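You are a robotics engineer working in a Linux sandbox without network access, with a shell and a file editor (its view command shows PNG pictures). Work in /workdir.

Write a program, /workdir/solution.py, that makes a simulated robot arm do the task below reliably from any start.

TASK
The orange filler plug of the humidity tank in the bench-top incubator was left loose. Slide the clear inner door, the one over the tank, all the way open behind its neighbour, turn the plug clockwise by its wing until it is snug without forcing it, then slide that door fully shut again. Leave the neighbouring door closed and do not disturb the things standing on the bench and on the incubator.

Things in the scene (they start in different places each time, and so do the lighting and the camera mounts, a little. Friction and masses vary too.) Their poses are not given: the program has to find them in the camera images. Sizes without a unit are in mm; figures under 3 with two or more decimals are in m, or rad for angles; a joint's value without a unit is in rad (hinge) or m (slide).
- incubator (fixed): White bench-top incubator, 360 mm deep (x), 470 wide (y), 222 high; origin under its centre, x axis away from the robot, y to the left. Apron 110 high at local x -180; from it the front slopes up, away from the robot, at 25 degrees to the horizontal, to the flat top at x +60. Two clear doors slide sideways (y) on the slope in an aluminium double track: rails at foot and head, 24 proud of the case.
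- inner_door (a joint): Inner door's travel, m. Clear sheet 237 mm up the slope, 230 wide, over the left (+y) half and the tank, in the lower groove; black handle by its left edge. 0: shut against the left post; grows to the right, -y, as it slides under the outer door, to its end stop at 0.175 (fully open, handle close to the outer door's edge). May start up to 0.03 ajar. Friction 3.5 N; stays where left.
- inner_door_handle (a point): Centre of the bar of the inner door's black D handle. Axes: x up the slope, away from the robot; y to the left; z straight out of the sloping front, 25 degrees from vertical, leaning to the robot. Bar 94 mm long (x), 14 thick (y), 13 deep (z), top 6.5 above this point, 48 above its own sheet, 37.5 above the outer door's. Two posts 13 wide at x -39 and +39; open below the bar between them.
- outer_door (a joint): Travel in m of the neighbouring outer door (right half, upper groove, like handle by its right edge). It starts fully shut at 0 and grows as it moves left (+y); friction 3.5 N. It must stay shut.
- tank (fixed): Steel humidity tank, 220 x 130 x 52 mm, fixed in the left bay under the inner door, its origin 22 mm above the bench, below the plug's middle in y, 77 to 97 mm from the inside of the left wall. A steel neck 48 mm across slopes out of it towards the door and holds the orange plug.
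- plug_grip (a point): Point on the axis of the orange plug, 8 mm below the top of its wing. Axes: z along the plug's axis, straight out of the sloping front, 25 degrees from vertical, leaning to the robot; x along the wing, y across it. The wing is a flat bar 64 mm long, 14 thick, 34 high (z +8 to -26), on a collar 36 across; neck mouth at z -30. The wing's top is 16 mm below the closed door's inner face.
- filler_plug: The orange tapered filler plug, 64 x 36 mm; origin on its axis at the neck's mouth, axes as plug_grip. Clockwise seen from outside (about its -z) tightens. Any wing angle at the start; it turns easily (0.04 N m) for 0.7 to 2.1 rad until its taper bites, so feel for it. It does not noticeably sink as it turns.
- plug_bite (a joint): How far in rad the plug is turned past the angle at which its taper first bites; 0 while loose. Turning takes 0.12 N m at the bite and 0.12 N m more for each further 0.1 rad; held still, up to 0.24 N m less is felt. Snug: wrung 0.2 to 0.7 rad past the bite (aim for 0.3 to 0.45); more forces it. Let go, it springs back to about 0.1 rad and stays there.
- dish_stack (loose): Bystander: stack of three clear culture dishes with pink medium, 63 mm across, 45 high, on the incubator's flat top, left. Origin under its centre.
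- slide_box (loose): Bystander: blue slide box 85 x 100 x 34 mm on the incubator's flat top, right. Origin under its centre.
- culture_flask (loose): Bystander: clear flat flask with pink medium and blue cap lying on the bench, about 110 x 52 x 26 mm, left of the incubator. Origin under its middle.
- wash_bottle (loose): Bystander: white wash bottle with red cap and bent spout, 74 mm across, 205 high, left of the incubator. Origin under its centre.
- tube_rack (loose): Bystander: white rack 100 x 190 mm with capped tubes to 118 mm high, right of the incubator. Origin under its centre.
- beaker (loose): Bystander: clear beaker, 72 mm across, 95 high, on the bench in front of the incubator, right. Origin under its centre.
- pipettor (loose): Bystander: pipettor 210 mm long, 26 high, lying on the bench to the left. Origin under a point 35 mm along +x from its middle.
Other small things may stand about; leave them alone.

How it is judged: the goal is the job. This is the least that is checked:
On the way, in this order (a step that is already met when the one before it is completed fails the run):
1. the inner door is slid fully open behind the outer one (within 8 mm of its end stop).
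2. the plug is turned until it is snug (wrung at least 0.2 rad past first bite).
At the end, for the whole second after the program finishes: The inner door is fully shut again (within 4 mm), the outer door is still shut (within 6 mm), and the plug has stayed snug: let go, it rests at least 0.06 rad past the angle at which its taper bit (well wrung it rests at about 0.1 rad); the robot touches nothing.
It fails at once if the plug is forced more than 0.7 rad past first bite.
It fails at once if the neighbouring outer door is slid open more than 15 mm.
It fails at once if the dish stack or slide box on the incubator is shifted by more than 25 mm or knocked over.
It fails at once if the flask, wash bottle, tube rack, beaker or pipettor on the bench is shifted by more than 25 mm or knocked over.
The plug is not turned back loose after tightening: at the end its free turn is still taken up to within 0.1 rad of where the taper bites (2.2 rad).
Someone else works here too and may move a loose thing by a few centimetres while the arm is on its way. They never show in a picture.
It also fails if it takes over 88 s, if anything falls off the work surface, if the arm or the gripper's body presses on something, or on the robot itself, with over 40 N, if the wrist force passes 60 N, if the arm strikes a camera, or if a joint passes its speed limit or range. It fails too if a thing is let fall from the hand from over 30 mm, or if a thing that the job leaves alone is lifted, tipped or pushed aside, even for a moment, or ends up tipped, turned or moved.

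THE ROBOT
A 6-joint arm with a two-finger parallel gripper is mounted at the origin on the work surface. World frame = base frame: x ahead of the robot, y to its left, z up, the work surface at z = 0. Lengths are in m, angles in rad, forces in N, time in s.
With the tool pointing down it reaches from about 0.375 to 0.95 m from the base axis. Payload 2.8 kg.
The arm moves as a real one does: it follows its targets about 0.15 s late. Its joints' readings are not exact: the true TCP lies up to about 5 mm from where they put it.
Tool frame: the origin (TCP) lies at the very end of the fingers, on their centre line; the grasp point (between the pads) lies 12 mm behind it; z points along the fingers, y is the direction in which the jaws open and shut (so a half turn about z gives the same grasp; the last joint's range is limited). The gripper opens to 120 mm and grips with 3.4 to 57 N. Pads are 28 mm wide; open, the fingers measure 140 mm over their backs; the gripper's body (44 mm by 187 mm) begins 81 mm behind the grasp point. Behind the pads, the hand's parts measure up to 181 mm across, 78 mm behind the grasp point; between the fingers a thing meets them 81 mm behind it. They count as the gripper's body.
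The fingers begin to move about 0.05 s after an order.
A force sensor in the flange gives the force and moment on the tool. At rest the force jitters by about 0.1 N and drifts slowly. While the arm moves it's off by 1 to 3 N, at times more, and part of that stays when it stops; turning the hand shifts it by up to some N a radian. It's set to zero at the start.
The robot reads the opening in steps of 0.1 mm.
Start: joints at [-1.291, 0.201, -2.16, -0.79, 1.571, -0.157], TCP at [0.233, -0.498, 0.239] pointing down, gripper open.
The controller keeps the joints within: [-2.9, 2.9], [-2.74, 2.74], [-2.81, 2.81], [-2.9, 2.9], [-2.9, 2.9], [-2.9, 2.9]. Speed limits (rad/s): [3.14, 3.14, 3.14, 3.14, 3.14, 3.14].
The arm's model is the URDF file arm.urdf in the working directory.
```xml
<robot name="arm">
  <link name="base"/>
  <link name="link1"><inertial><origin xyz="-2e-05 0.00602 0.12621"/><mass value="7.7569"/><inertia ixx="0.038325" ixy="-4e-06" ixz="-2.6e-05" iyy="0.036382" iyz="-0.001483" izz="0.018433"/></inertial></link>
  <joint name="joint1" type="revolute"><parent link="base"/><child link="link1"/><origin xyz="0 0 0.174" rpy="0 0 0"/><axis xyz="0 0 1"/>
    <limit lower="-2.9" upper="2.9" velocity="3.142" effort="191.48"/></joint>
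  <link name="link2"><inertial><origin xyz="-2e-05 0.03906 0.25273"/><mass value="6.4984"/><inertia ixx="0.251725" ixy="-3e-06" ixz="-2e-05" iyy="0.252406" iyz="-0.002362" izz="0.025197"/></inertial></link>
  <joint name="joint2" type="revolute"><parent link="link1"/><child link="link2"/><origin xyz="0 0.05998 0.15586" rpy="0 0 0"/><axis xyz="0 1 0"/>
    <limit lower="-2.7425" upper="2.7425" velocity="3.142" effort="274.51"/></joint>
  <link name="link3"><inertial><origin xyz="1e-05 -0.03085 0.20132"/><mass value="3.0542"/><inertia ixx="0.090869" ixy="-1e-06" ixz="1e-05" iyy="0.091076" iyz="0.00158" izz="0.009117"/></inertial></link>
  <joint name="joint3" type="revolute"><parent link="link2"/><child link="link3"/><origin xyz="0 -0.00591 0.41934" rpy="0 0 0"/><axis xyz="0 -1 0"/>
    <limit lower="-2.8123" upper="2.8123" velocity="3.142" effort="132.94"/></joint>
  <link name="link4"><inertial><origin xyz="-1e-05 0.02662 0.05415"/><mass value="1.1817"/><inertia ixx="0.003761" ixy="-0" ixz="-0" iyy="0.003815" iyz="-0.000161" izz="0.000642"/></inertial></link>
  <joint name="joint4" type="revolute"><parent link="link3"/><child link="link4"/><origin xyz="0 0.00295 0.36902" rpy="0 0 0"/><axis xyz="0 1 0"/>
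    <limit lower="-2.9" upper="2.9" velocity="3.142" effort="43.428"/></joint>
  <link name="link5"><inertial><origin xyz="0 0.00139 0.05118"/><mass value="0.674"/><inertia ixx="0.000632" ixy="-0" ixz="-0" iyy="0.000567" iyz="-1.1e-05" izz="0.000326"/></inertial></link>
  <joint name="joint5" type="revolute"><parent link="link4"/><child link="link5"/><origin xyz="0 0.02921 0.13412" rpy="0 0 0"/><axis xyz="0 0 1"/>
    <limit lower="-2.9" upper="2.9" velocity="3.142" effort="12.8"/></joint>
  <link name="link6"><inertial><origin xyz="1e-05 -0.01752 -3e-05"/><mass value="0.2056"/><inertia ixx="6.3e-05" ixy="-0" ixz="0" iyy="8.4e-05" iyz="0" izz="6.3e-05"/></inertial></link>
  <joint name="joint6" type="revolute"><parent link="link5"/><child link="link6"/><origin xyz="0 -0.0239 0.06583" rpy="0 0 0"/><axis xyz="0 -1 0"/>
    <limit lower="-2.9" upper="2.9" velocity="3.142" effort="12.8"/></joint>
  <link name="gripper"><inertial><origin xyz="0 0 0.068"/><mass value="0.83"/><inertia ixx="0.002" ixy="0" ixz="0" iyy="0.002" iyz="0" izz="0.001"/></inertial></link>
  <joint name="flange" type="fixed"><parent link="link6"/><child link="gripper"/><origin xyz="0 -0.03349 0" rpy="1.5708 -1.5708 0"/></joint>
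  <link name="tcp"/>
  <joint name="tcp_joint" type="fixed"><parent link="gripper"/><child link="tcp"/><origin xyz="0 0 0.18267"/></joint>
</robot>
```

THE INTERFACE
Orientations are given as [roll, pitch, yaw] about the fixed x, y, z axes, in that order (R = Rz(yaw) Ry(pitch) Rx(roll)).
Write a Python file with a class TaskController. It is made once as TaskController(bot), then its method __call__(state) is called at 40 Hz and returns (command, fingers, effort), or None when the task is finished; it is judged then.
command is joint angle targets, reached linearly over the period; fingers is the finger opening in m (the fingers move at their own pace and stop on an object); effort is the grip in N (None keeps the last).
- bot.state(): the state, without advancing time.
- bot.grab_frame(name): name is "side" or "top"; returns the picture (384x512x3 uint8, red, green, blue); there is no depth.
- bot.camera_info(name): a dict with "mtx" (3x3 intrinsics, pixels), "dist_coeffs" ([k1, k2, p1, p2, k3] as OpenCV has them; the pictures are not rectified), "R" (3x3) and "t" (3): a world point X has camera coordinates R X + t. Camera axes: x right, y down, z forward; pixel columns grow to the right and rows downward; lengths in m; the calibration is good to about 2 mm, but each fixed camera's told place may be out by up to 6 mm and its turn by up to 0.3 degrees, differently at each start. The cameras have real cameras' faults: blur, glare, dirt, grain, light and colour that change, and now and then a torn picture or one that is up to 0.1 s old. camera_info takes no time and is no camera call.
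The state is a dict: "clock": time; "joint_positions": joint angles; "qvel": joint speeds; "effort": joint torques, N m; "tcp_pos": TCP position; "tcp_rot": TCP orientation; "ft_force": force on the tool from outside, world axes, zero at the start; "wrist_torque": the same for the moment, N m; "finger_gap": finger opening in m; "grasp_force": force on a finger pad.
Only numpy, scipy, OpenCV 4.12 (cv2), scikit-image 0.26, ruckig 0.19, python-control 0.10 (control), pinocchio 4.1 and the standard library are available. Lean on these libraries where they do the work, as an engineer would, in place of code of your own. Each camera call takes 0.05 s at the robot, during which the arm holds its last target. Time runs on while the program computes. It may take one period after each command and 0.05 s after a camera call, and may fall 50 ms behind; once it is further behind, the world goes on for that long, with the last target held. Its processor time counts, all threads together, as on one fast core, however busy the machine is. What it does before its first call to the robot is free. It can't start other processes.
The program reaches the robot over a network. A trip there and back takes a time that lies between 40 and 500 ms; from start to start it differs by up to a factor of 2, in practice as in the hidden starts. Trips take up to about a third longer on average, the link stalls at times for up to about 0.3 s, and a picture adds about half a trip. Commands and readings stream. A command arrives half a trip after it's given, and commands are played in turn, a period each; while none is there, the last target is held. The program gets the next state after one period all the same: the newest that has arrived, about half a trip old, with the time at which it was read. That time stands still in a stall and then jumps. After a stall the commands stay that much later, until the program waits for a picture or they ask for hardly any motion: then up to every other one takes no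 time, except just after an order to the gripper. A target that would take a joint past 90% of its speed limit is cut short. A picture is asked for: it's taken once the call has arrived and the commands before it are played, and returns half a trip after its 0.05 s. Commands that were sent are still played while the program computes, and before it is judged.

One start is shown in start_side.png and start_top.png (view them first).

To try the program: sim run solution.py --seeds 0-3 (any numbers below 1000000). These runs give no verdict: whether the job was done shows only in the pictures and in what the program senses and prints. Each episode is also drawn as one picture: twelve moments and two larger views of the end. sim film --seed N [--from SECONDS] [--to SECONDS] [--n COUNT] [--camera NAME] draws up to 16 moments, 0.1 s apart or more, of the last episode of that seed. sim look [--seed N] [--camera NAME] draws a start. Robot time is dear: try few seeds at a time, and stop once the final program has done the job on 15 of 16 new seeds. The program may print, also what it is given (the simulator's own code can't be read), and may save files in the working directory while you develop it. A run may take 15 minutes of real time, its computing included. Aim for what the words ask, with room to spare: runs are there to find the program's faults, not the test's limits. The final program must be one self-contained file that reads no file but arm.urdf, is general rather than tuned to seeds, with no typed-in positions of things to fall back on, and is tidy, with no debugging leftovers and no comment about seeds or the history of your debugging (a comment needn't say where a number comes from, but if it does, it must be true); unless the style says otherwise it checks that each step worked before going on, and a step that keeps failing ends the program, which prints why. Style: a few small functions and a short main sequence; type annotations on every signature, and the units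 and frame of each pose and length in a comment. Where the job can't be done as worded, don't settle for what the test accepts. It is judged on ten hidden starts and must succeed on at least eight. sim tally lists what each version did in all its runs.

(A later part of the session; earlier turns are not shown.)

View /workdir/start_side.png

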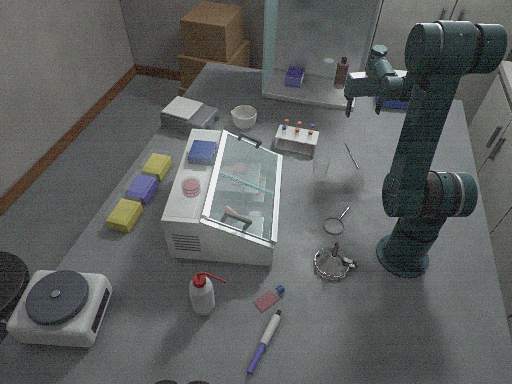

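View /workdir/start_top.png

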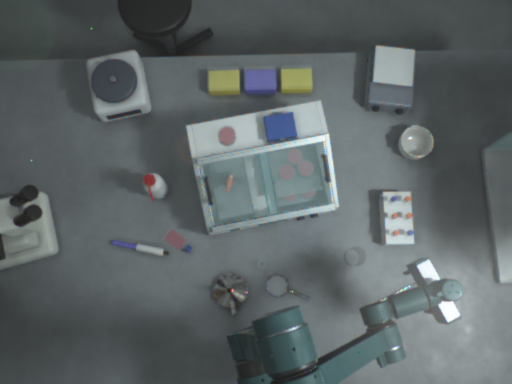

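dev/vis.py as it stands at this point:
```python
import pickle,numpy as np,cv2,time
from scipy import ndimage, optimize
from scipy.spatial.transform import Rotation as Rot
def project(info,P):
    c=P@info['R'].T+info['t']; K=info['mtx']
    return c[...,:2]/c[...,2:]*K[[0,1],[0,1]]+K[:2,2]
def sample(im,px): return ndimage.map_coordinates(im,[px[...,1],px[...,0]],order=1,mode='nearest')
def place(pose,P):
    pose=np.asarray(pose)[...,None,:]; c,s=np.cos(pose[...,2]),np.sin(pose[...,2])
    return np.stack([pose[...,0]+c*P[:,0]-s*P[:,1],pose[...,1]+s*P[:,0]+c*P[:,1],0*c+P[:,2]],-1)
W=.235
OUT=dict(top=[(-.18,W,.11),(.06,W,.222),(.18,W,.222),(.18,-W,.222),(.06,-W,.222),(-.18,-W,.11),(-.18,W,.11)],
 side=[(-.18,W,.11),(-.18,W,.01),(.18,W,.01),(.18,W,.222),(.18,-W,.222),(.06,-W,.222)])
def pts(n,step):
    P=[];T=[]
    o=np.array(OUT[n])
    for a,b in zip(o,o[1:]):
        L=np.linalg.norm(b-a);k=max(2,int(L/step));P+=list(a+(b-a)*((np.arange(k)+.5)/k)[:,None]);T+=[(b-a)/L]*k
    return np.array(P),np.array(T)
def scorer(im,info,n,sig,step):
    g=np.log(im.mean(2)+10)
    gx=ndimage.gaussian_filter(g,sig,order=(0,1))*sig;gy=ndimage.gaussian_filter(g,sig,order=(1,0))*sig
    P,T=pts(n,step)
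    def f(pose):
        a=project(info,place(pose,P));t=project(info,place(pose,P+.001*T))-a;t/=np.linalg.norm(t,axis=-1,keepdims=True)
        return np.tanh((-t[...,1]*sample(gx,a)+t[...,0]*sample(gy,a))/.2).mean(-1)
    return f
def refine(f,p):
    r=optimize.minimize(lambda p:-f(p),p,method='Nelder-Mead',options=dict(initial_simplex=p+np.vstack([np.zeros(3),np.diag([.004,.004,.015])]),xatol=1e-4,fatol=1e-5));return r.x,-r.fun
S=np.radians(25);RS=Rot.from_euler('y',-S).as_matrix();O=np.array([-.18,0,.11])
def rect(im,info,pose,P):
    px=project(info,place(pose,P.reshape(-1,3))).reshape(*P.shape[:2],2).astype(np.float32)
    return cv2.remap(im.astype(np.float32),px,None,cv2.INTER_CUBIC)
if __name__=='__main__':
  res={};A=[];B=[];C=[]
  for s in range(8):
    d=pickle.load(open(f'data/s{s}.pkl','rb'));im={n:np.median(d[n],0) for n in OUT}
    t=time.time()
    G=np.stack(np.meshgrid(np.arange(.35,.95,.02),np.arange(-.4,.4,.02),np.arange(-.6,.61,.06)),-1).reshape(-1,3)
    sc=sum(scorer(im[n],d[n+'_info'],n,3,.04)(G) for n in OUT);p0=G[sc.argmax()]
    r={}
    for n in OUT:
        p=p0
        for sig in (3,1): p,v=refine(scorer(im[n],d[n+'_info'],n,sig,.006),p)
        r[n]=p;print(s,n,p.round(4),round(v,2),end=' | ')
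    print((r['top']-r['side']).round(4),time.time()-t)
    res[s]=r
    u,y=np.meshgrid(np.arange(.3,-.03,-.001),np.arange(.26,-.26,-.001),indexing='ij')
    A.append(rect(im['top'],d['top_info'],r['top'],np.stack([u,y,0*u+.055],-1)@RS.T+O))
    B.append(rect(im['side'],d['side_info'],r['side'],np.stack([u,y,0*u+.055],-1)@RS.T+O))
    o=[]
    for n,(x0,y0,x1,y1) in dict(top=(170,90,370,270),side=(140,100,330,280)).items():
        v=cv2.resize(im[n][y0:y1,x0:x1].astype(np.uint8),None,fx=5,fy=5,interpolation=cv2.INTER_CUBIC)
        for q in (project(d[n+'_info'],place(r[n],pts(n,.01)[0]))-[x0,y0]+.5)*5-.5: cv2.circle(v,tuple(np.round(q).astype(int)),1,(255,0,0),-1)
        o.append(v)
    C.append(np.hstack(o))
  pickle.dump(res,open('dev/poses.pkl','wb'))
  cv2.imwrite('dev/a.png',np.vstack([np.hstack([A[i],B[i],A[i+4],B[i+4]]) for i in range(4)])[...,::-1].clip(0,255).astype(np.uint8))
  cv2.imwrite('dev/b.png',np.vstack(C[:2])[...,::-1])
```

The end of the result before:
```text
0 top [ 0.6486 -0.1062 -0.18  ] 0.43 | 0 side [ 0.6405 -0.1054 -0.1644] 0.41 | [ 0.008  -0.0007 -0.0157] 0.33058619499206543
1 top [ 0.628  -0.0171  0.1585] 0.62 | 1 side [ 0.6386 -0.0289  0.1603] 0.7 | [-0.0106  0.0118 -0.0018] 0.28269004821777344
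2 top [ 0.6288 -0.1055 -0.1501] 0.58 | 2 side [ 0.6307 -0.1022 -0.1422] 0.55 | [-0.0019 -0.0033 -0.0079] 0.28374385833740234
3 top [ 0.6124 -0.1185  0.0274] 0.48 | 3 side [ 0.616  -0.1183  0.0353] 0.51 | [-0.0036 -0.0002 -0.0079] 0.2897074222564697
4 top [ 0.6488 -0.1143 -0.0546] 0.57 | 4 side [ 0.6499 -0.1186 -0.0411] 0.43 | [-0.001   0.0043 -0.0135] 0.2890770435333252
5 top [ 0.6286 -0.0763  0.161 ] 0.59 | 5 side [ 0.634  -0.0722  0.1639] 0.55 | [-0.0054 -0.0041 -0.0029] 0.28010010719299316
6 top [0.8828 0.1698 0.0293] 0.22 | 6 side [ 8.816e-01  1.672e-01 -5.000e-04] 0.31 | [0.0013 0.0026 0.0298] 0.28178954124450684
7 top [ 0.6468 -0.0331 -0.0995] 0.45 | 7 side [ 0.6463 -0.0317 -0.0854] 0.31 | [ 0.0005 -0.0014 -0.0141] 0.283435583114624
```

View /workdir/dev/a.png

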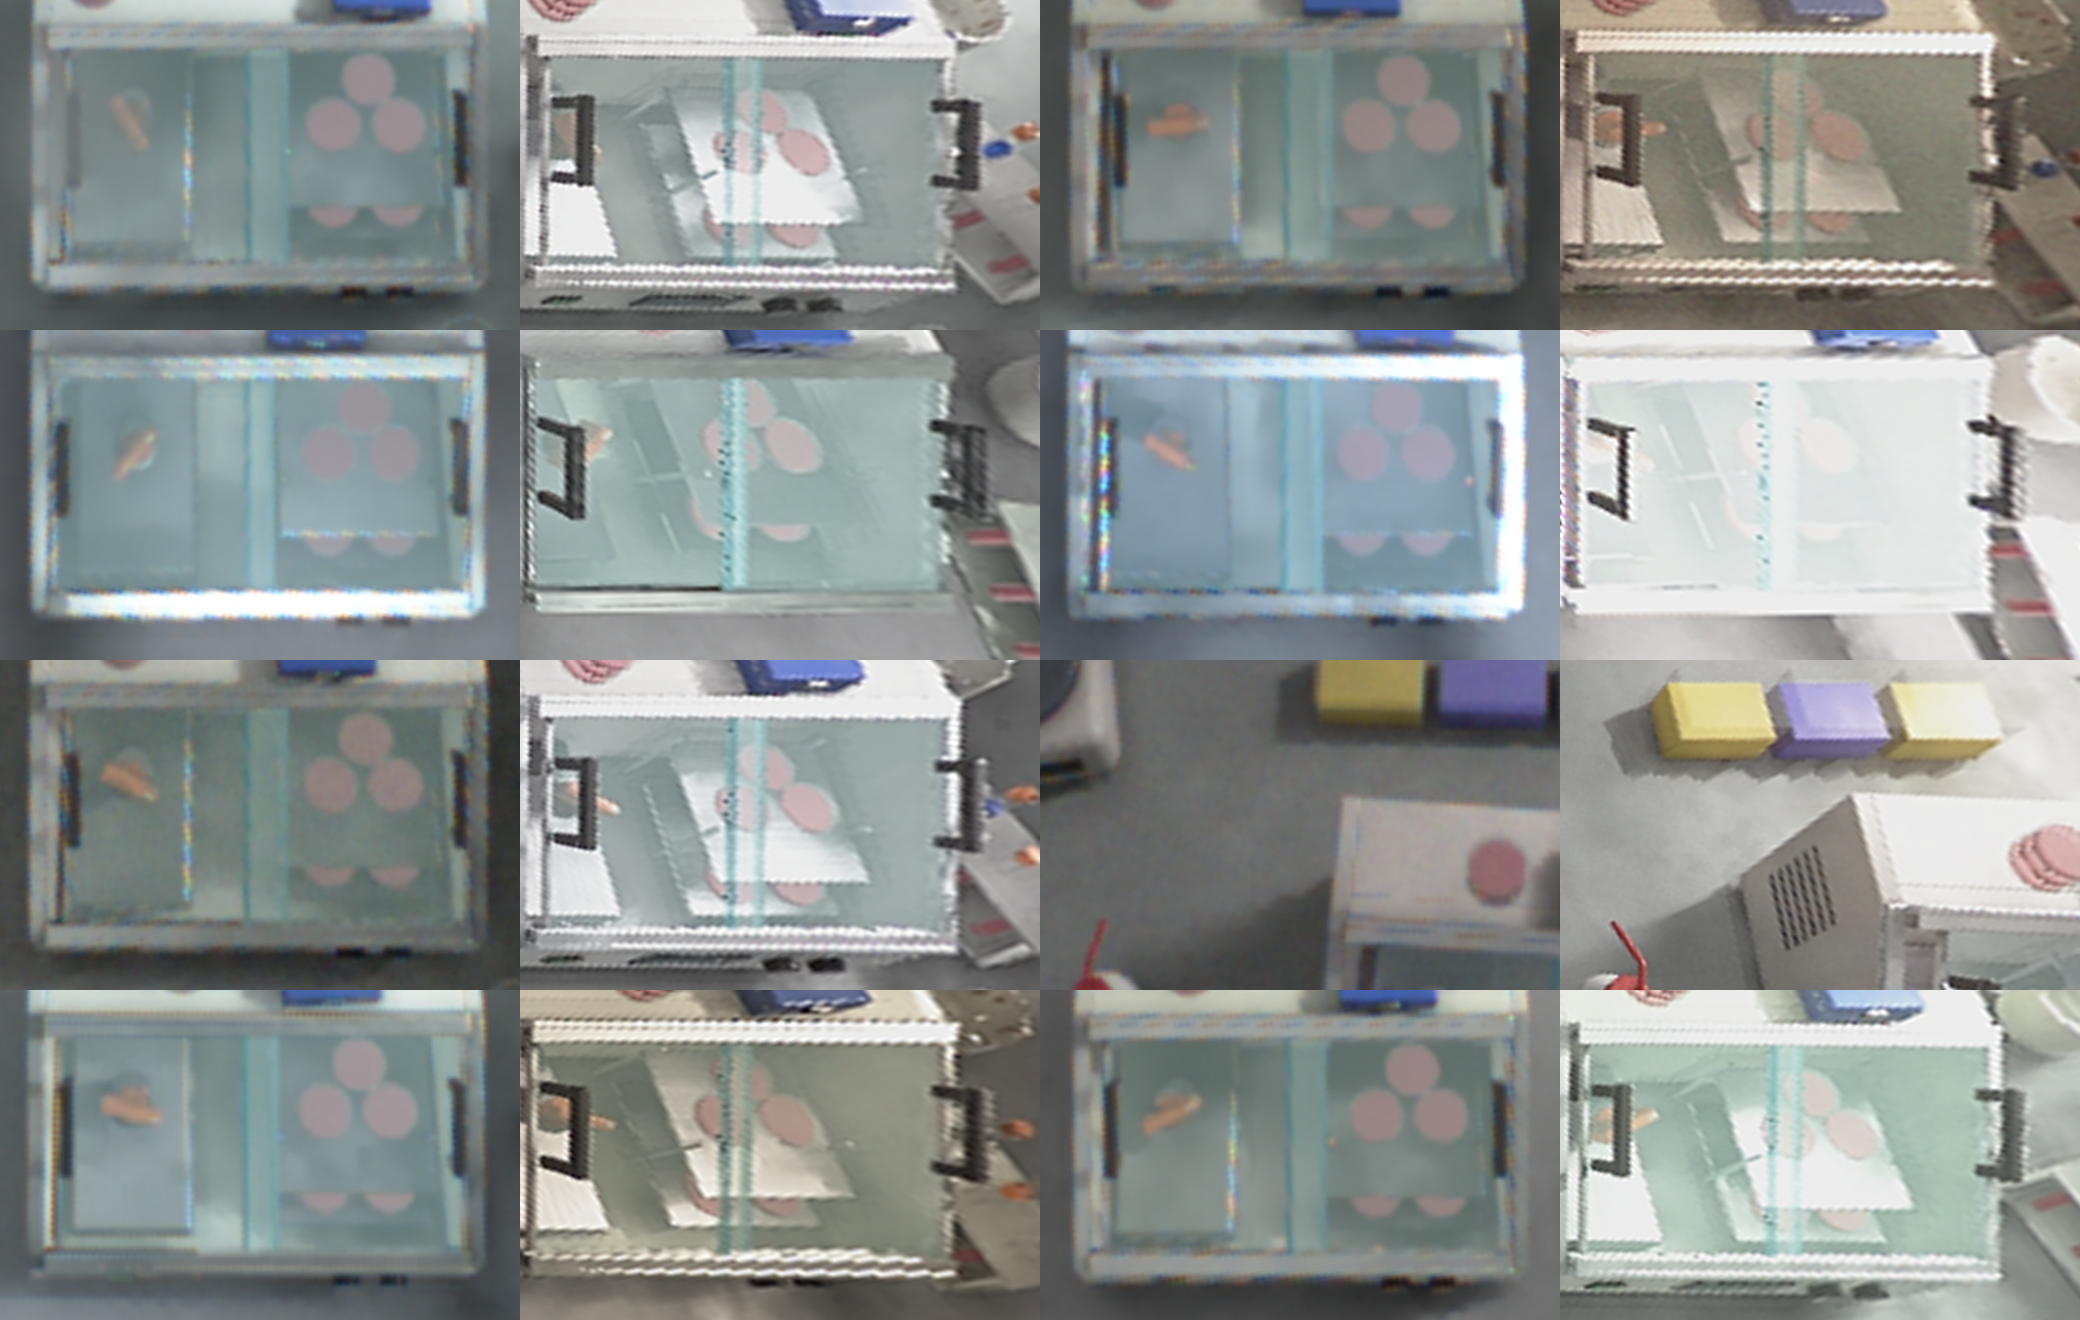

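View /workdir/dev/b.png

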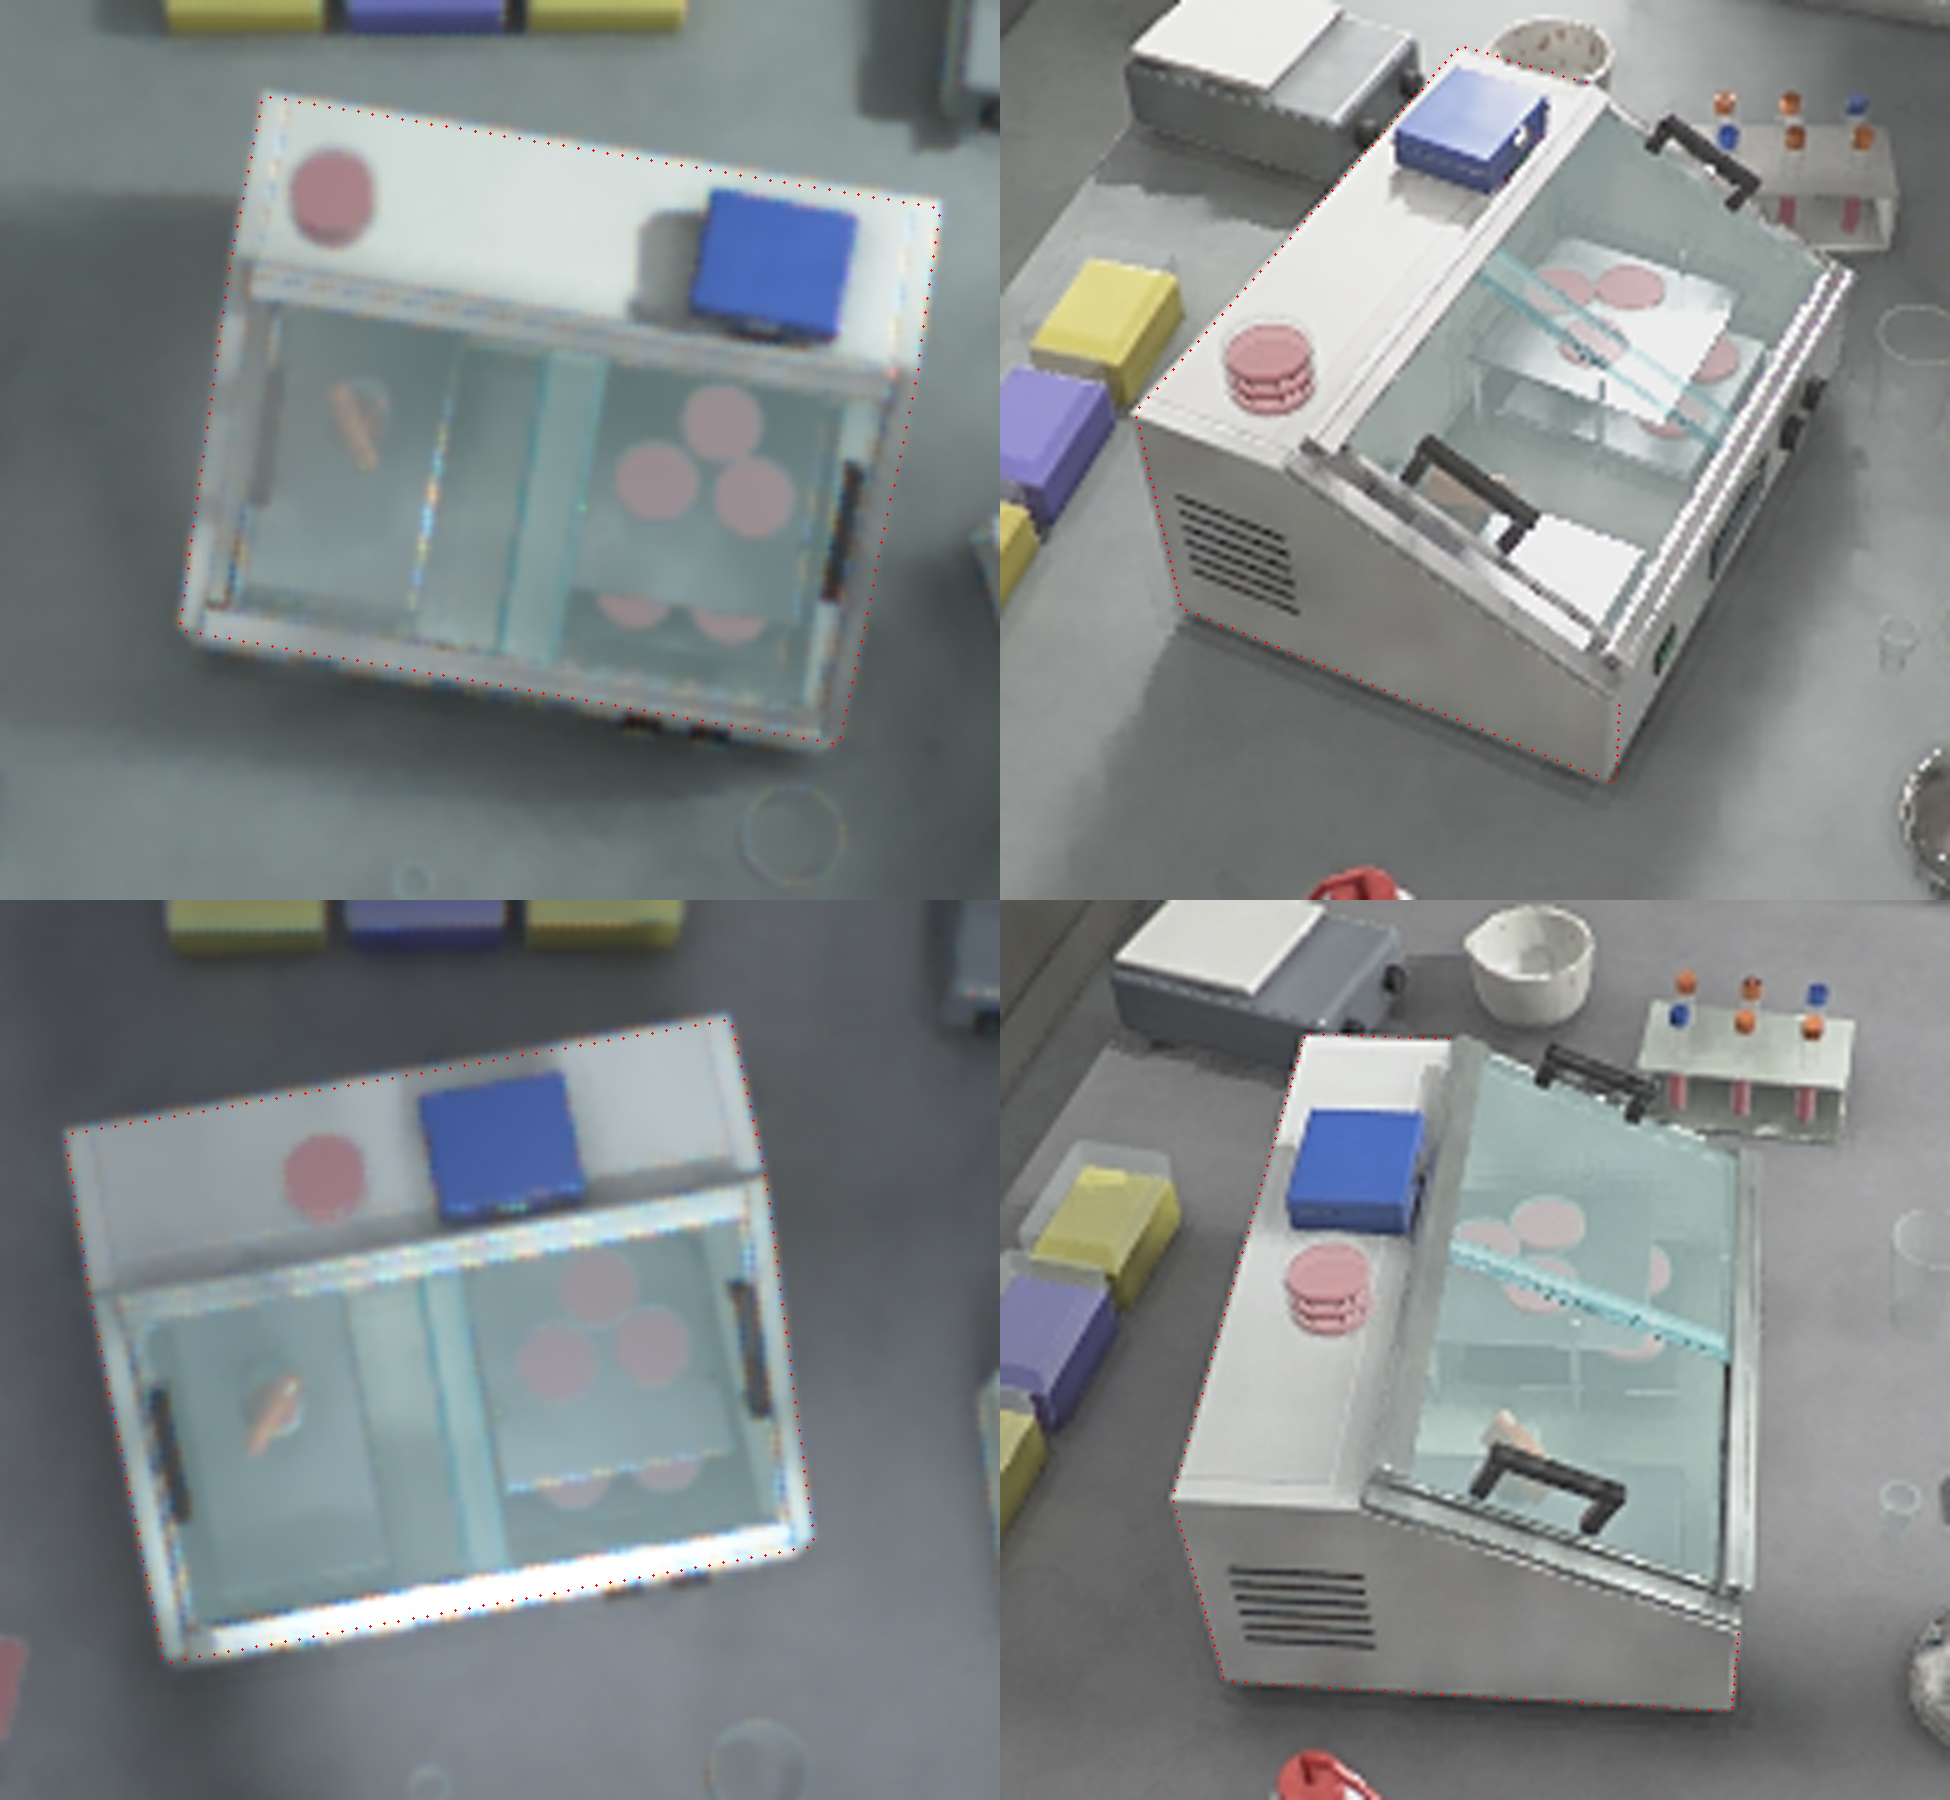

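```bash
cd /workdir; cat > solution.py <<'E'
"""Open the incubator's inner door, wring the filler plug snug, shut the door.

Units are m, rad, s, N and N m. A pose is a pin.SE3. The frames are:
  world  the robot's base frame.
  case   the incubator's: origin under its centre, x away from the robot, y left, z up.
  slope  the sloping front's: origin mid-way along the apron's top edge, x up the slope,
         y left, z out of the front.
  tool   origin at the finger tips (TCP), z along the fingers, y across the jaws.
"""
from collections.abc import Callable, Generator
from dataclasses import dataclass
from typing import Any

import cv2
import numpy as np
import pinocchio as pin
from scipy import ndimage, optimize

Array = np.ndarray
Steps = Generator[None, None, Any]  # a motion; it yields once per control period
X, Y, Z = np.eye(3)
DT = 0.025  # s, control period

CASE_FROM_SLOPE = pin.SE3(pin.rpy.rpyToMatrix(0.0, -np.radians(25), 0.0), np.array([-0.18, 0.0, 0.11]))
# Edges of the incubator that each camera sees, as polylines (m, case frame) with the
# brighter side on their right in the picture.
OUTLINES = {
    "top": [
        [(-0.18, 0.235, 0.11), (0.06, 0.235, 0.222), (0.18, 0.235, 0.222),
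         (0.18, -0.235, 0.222), (0.06, -0.235, 0.222), (-0.18, -0.235, 0.11)],
        [(-0.19, -0.22, 0.132), (-0.19, 0.22, 0.132)],
    ],
    "side": [
        [(-0.18, 0.235, 0.11), (-0.18, 0.235, 0.01), (0.18, 0.235, 0.01)],
        [(0.06, 0.235, 0.222), (0.18, 0.235, 0.222), (0.18, -0.235, 0.222), (0.06, -0.235, 0.222)],
    ],
}

# m, slope frame
HANDLE_X = 0.158  # middle of the inner door's handle
HANDLE_SHUT_Y = 0.2  # the same, with the door shut
HANDLE_TOP_Z = 0.056
WING_TOP_Z = HANDLE_TOP_Z - 0.048 - 0.005 - 0.016  # less handle, sheet and the gap under it
DOOR_TRAVEL = 0.175


class Failure(Exception):
    """A step did not work; the text says why."""


# ---------------------------------------------------------------- seeing

@dataclass
class View:
    """A picture (float RGB) with its camera's name and calibration."""
    name: str
    image: Array
    info: dict[str, Array]


def look(bot: Any, name: str) -> View:
    """Take the median of a few pictures, which removes grain and torn frames."""
    frames = [bot.grab_frame(name) for _ in range(5)]
    info = bot.camera_info(name)
    image = np.median(frames, axis=0).astype(np.float32)
    return View(name, cv2.undistort(image, info["mtx"], info["dist_coeffs"]), info)


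def project(view: View, points: Array) -> Array:
    """Pixels (column, row) of points (m, world)."""
    rays = (points @ view.info["R"].T + view.info["t"]) @ view.info["mtx"].T
    return rays[..., :2] / rays[..., 2:]


def sample(channel: Array, pixels: Array) -> Array:
    """Values of a one-channel image at pixels (column, row)."""
    return ndimage.map_coordinates(channel, [pixels[..., 1], pixels[..., 0]], order=1)


def place(stances: Array, points: Array) -> Array:
    """Points (m, case frame) in the world, for each stance (x m, y m, yaw rad; world) of the case."""
    x, y, yaw = (stances[..., i, None] for i in range(3))
    flat = x + 1j * y + np.exp(1j * yaw) * (points[:, 0] + 1j * points[:, 1])
    return np.stack(np.broadcast_arrays(flat.real, flat.imag, points[:, 2]), axis=-1)


def slope_pose(stance: Array) -> pin.SE3:
    """The slope frame in the world for a stance (x m, y m, yaw rad; world) of the case."""
    return pin.SE3(pin.exp3(stance[2] * Z), np.append(stance[:2], 0.0)) * CASE_FROM_SLOPE


def outline_score(view: View, blur: float, spacing: float) -> Callable[[Array], Array]:
    """A function rating stances (-1 to 1) by the contrast along the outline; blur px, spacing m."""
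    pieces = [np.linspace(a, b, 2 + int(np.linalg.norm(np.subtract(a, b)) / spacing))
              for line in OUTLINES[view.name] for a, b in zip(line, line[1:])]
    starts, ends = np.vstack([p[:-1] for p in pieces]), np.vstack([p[1:] for p in pieces])
    grey = view.image.mean(axis=2)
    scale = blur / (0.15 * (cv2.blur(grey, (41, 41)) + 10))
    across, down = (scale * ndimage.gaussian_filter(grey, blur, order=o) for o in ((0, 1), (1, 0)))

    def score(stances: Array) -> Array:
        a, b = project(view, place(stances, starts)), project(view, place(stances, ends))
        middle, along = (a + b) / 2, (b - a) / np.linalg.norm(b - a, axis=-1, keepdims=True)
        return np.tanh(along[..., 0] * sample(down, middle) - along[..., 1] * sample(across, middle)).mean(axis=-1)

    return score


def climb(score: Callable[[Array], Array], stance: Array) -> Array:
    """The best stance (x m, y m, yaw rad; world) near the given one."""
    simplex = stance + np.vstack([np.zeros(3), np.diag([0.004, 0.004, 0.015])])
    return optimize.minimize(lambda s: -score(s), stance, method="Nelder-Mead",
                             options={"initial_simplex": simplex, "xatol": 2e-4}).x


def find_case(top: View, side: View) -> tuple[Array, Array]:
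    """The case's stance (x m, y m, yaw rad; world) according to the top and the side camera."""
    reach = np.mgrid[0.35:0.95:0.02, -0.5:0.5:0.02, -0.6:0.61:0.06].reshape(3, -1).T
    rough, fine = outline_score(top, 3.0, 0.04), outline_score(top, 1.0, 0.005)
    guesses = [climb(rough, stance) for stance in reach[np.argsort(rough(reach))[-12:]]]
    by_top = climb(fine, max(guesses, key=rough))
    by_side = climb(outline_score(side, 1.0, 0.005), climb(outline_score(side, 3.0, 0.01), by_top))
    if fine(by_top) < 0.25 or np.any(np.abs(by_top - by_side) > (0.025, 0.025, 0.04)):
        raise Failure("the two cameras do not agree on where the incubator is")
    return by_top, by_side


def find_handle(side: View, slope: pin.SE3) -> float:
    """y (m, slope frame) of the inner door's handle: where along the track a dark D is seen."""
    bar = np.linspace(-0.04 * X, 0.04 * X, 12)
    posts = np.vstack([np.linspace((x, 0, -0.02), (x, 0, -0.034), 3) for x in (-0.039, 0.039)])
    beside = np.vstack([np.tile(0.011 * (Z - Y), (len(bar), 1)), np.tile(0.014 * X, (len(posts), 1))])
    ys = HANDLE_SHUT_Y - np.arange(-0.015, DOOR_TRAVEL + 0.015, 0.0005)
    shape = np.vstack([bar, posts]) + (HANDLE_X, 0.0, HANDLE_TOP_Z - 0.0065) + ys[:, None, None] * Y
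    light = np.log(ndimage.gaussian_filter(side.image.mean(axis=2), 1.0) + 10)
    on, one_side, other_side = (
        sample(light, project(side, (shape + k * beside) @ slope.rotation.T + slope.translation))
        for k in (0, 1, -1))
    contrast = (np.minimum(one_side, other_side) - on).mean(axis=1)
    if contrast.max() < 0.12:
        raise Failure("the inner door's handle is not to be seen")
    return float(ys[contrast.argmax()])


def plug_template(angle: float, sight: Array) -> Array:
    """The plug's look in the plane of its wing's top, 1 mm a pixel; angle (rad) and sight in the slope frame."""
    grid = np.mgrid[-50:51, -50:51] * 0.001
    template = np.zeros(grid.shape[1:], np.float32)
    for depth in (0.034, 0.026, 0.017, 0.008, 0.0):
        x, y = grid + depth * (sight[:2] / abs(sight[2]))[:, None, None]
        spot = (x + 1j * y) * np.exp(-1j * angle)
        collar = (depth > 0.03) & (np.abs(spot) < 0.018)
        template[collar | (np.abs(spot.real) < 0.032) & (np.abs(spot.imag) < 0.007)] = 0.6 if depth else 1.0
    return cv2.GaussianBlur(template, (0, 0), 3.0)


def find_plug(top: View, slope: pin.SE3) -> tuple[Array, float]:
    """The middle of the wing's top (m) and the wing's angle from x (rad), both in the slope frame."""
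    plane = np.stack(np.broadcast_arrays(*np.mgrid[0.03:0.26:0.001, 0.055:0.21:0.001], WING_TOP_Z), axis=-1)
    pixels = project(top, plane @ slope.rotation.T + slope.translation)
    orange = sample(top.image[..., 0] - top.image[..., 1:].mean(axis=2), pixels)
    sight = plane.mean(axis=(0, 1)) - slope.actInv(-top.info["R"].T @ top.info["t"])
    angles = np.radians(np.arange(0, 180, 2))
    match = np.array([cv2.matchTemplate(orange, plug_template(a, sight), cv2.TM_CCOEFF_NORMED) for a in angles])
    if match.max() < 0.6:
        raise Failure("the orange plug is not to be seen")
    best, row, column = np.unravel_index(match.argmax(), match.shape)
    return plane[row + 50, column + 50], float(angles[best])
E
cat > dev/tv.py <<'E'
import sys,pickle,time,glob;sys.path.insert(0,'.')
src=open('solution.py').read()
src=src.replace('    if match.max() <','    print("match %.2f"%match.max(),end=" ")\n    if match.max() <').replace('    if contrast.max() <','    print("con %.2f"%contrast.max(),end=" ")\n    if contrast.max() <').replace('    if fine(by_top) <','    print("fine %.2f"%fine(by_top),end=" ")\n    if fine(by_top) <')
exec(src)
np.set_printoptions(suppress=True,precision=4,linewidth=200)
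T=[]
for f in sys.argv[1:]:
    d=pickle.load(open(f,'rb'));top,side=[View(n,np.median(d[n][:5],0).astype(np.float32),d[n+'_info']) for n in('top','side')]
    t=time.process_time()
    try:
        a,b=find_case(top,side);h=find_handle(side,slope_pose(b));p,an=find_plug(top,slope_pose(a))
    except Failure as e: print(f,e);continue
    print(f,a,a-b,round(h,4),p[:2],round(an,2),round(time.process_time()-t,2))
    o=[]
    for v,s,z in((top,a,WING_TOP_Z),(top,a,HANDLE_TOP_Z-.0065),(side,b,HANDLE_TOP_Z-.0065)):
        u,y=np.mgrid[.24:.08:-.0005,.24:.08:-.0005];S=slope_pose(s)
        im=cv2.remap(v.image,project(v,np.stack([u,y,0*u+z],-1)@S.rotation.T+S.translation).astype(np.float32),None,cv2.INTER_CUBIC).clip(0,255).astype(np.uint8)
        c=np.array([1+1j,1-1j,-1-1j,-1+1j])
        c=(c.real*.032+.007j*c.imag)*np.exp(1j*an)+p[0]+1j*p[1] if z<0 else c.real*.047+.007j*c.imag+HANDLE_X+1j*h
        cv2.polylines(im,[np.round(np.c_[.24-c.imag,.24-c.real]*2000).astype(np.int32)],True,(0,255,0));o.append(im)
    T.append(np.hstack(o))
T=T[:10]
if len(T)%2:T.append(T[0]*0)
cv2.imwrite('dev/a.png',np.vstack([np.hstack(T[i:i+2]) for i in range(0,len(T),2)])[...,::-1])
E
python3 dev/tv.py data/s?.pkl
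```

View /workdir/dev/a.png

```text
fine 0.65 con 0.55 match 0.93 data/s0.pkl [ 0.6522 -0.1071 -0.1788] [ 0.0102 -0.0027 -0.0175] 0.1915 [0.158 0.137] 0.56 0.44
fine 0.87 con 0.62 match 0.98 data/s1.pkl [ 0.6315 -0.0165  0.1589] [-0.0067  0.0121 -0.0048] 0.205 [0.155 0.128] 2.44 0.39
fine 0.83 con 0.59 match 0.95 data/s2.pkl [ 0.6317 -0.1062 -0.1516] [ 0.001  -0.0043 -0.0134] 0.1905 [0.157 0.134] 1.12 0.37
fine 0.67 con 0.66 match 0.98 data/s3.pkl [ 0.6166 -0.1186  0.0305] [ 0.0007 -0.0009 -0.0059] 0.1995 [0.157 0.129] 1.33 0.37
fine 0.73 con 0.45 match 0.96 data/s4.pkl [ 0.6515 -0.1145 -0.0559] [ 0.0012  0.0032 -0.0154] 0.1865 [0.156 0.125] 1.71 0.37
fine 0.78 con 0.50 match 0.95 data/s5.pkl [ 0.6321 -0.0759  0.1609] [-0.0018 -0.0041 -0.0049] 0.1935 [0.155 0.13 ] 1.01 0.38
fine 0.52 con 0.55 match 0.90 data/s6.pkl [ 0.6419 -0.0998 -0.0455] [-0.0011 -0.0004 -0.0136] 0.1765 [0.156 0.13 ] 1.5 0.41
fine 0.65 con 0.50 match 0.98 data/s7.pkl [ 0.6504 -0.0336 -0.0978] [ 0.0021 -0.0032 -0.008 ] 0.1945 [0.156 0.137] 2.06 0.37
```

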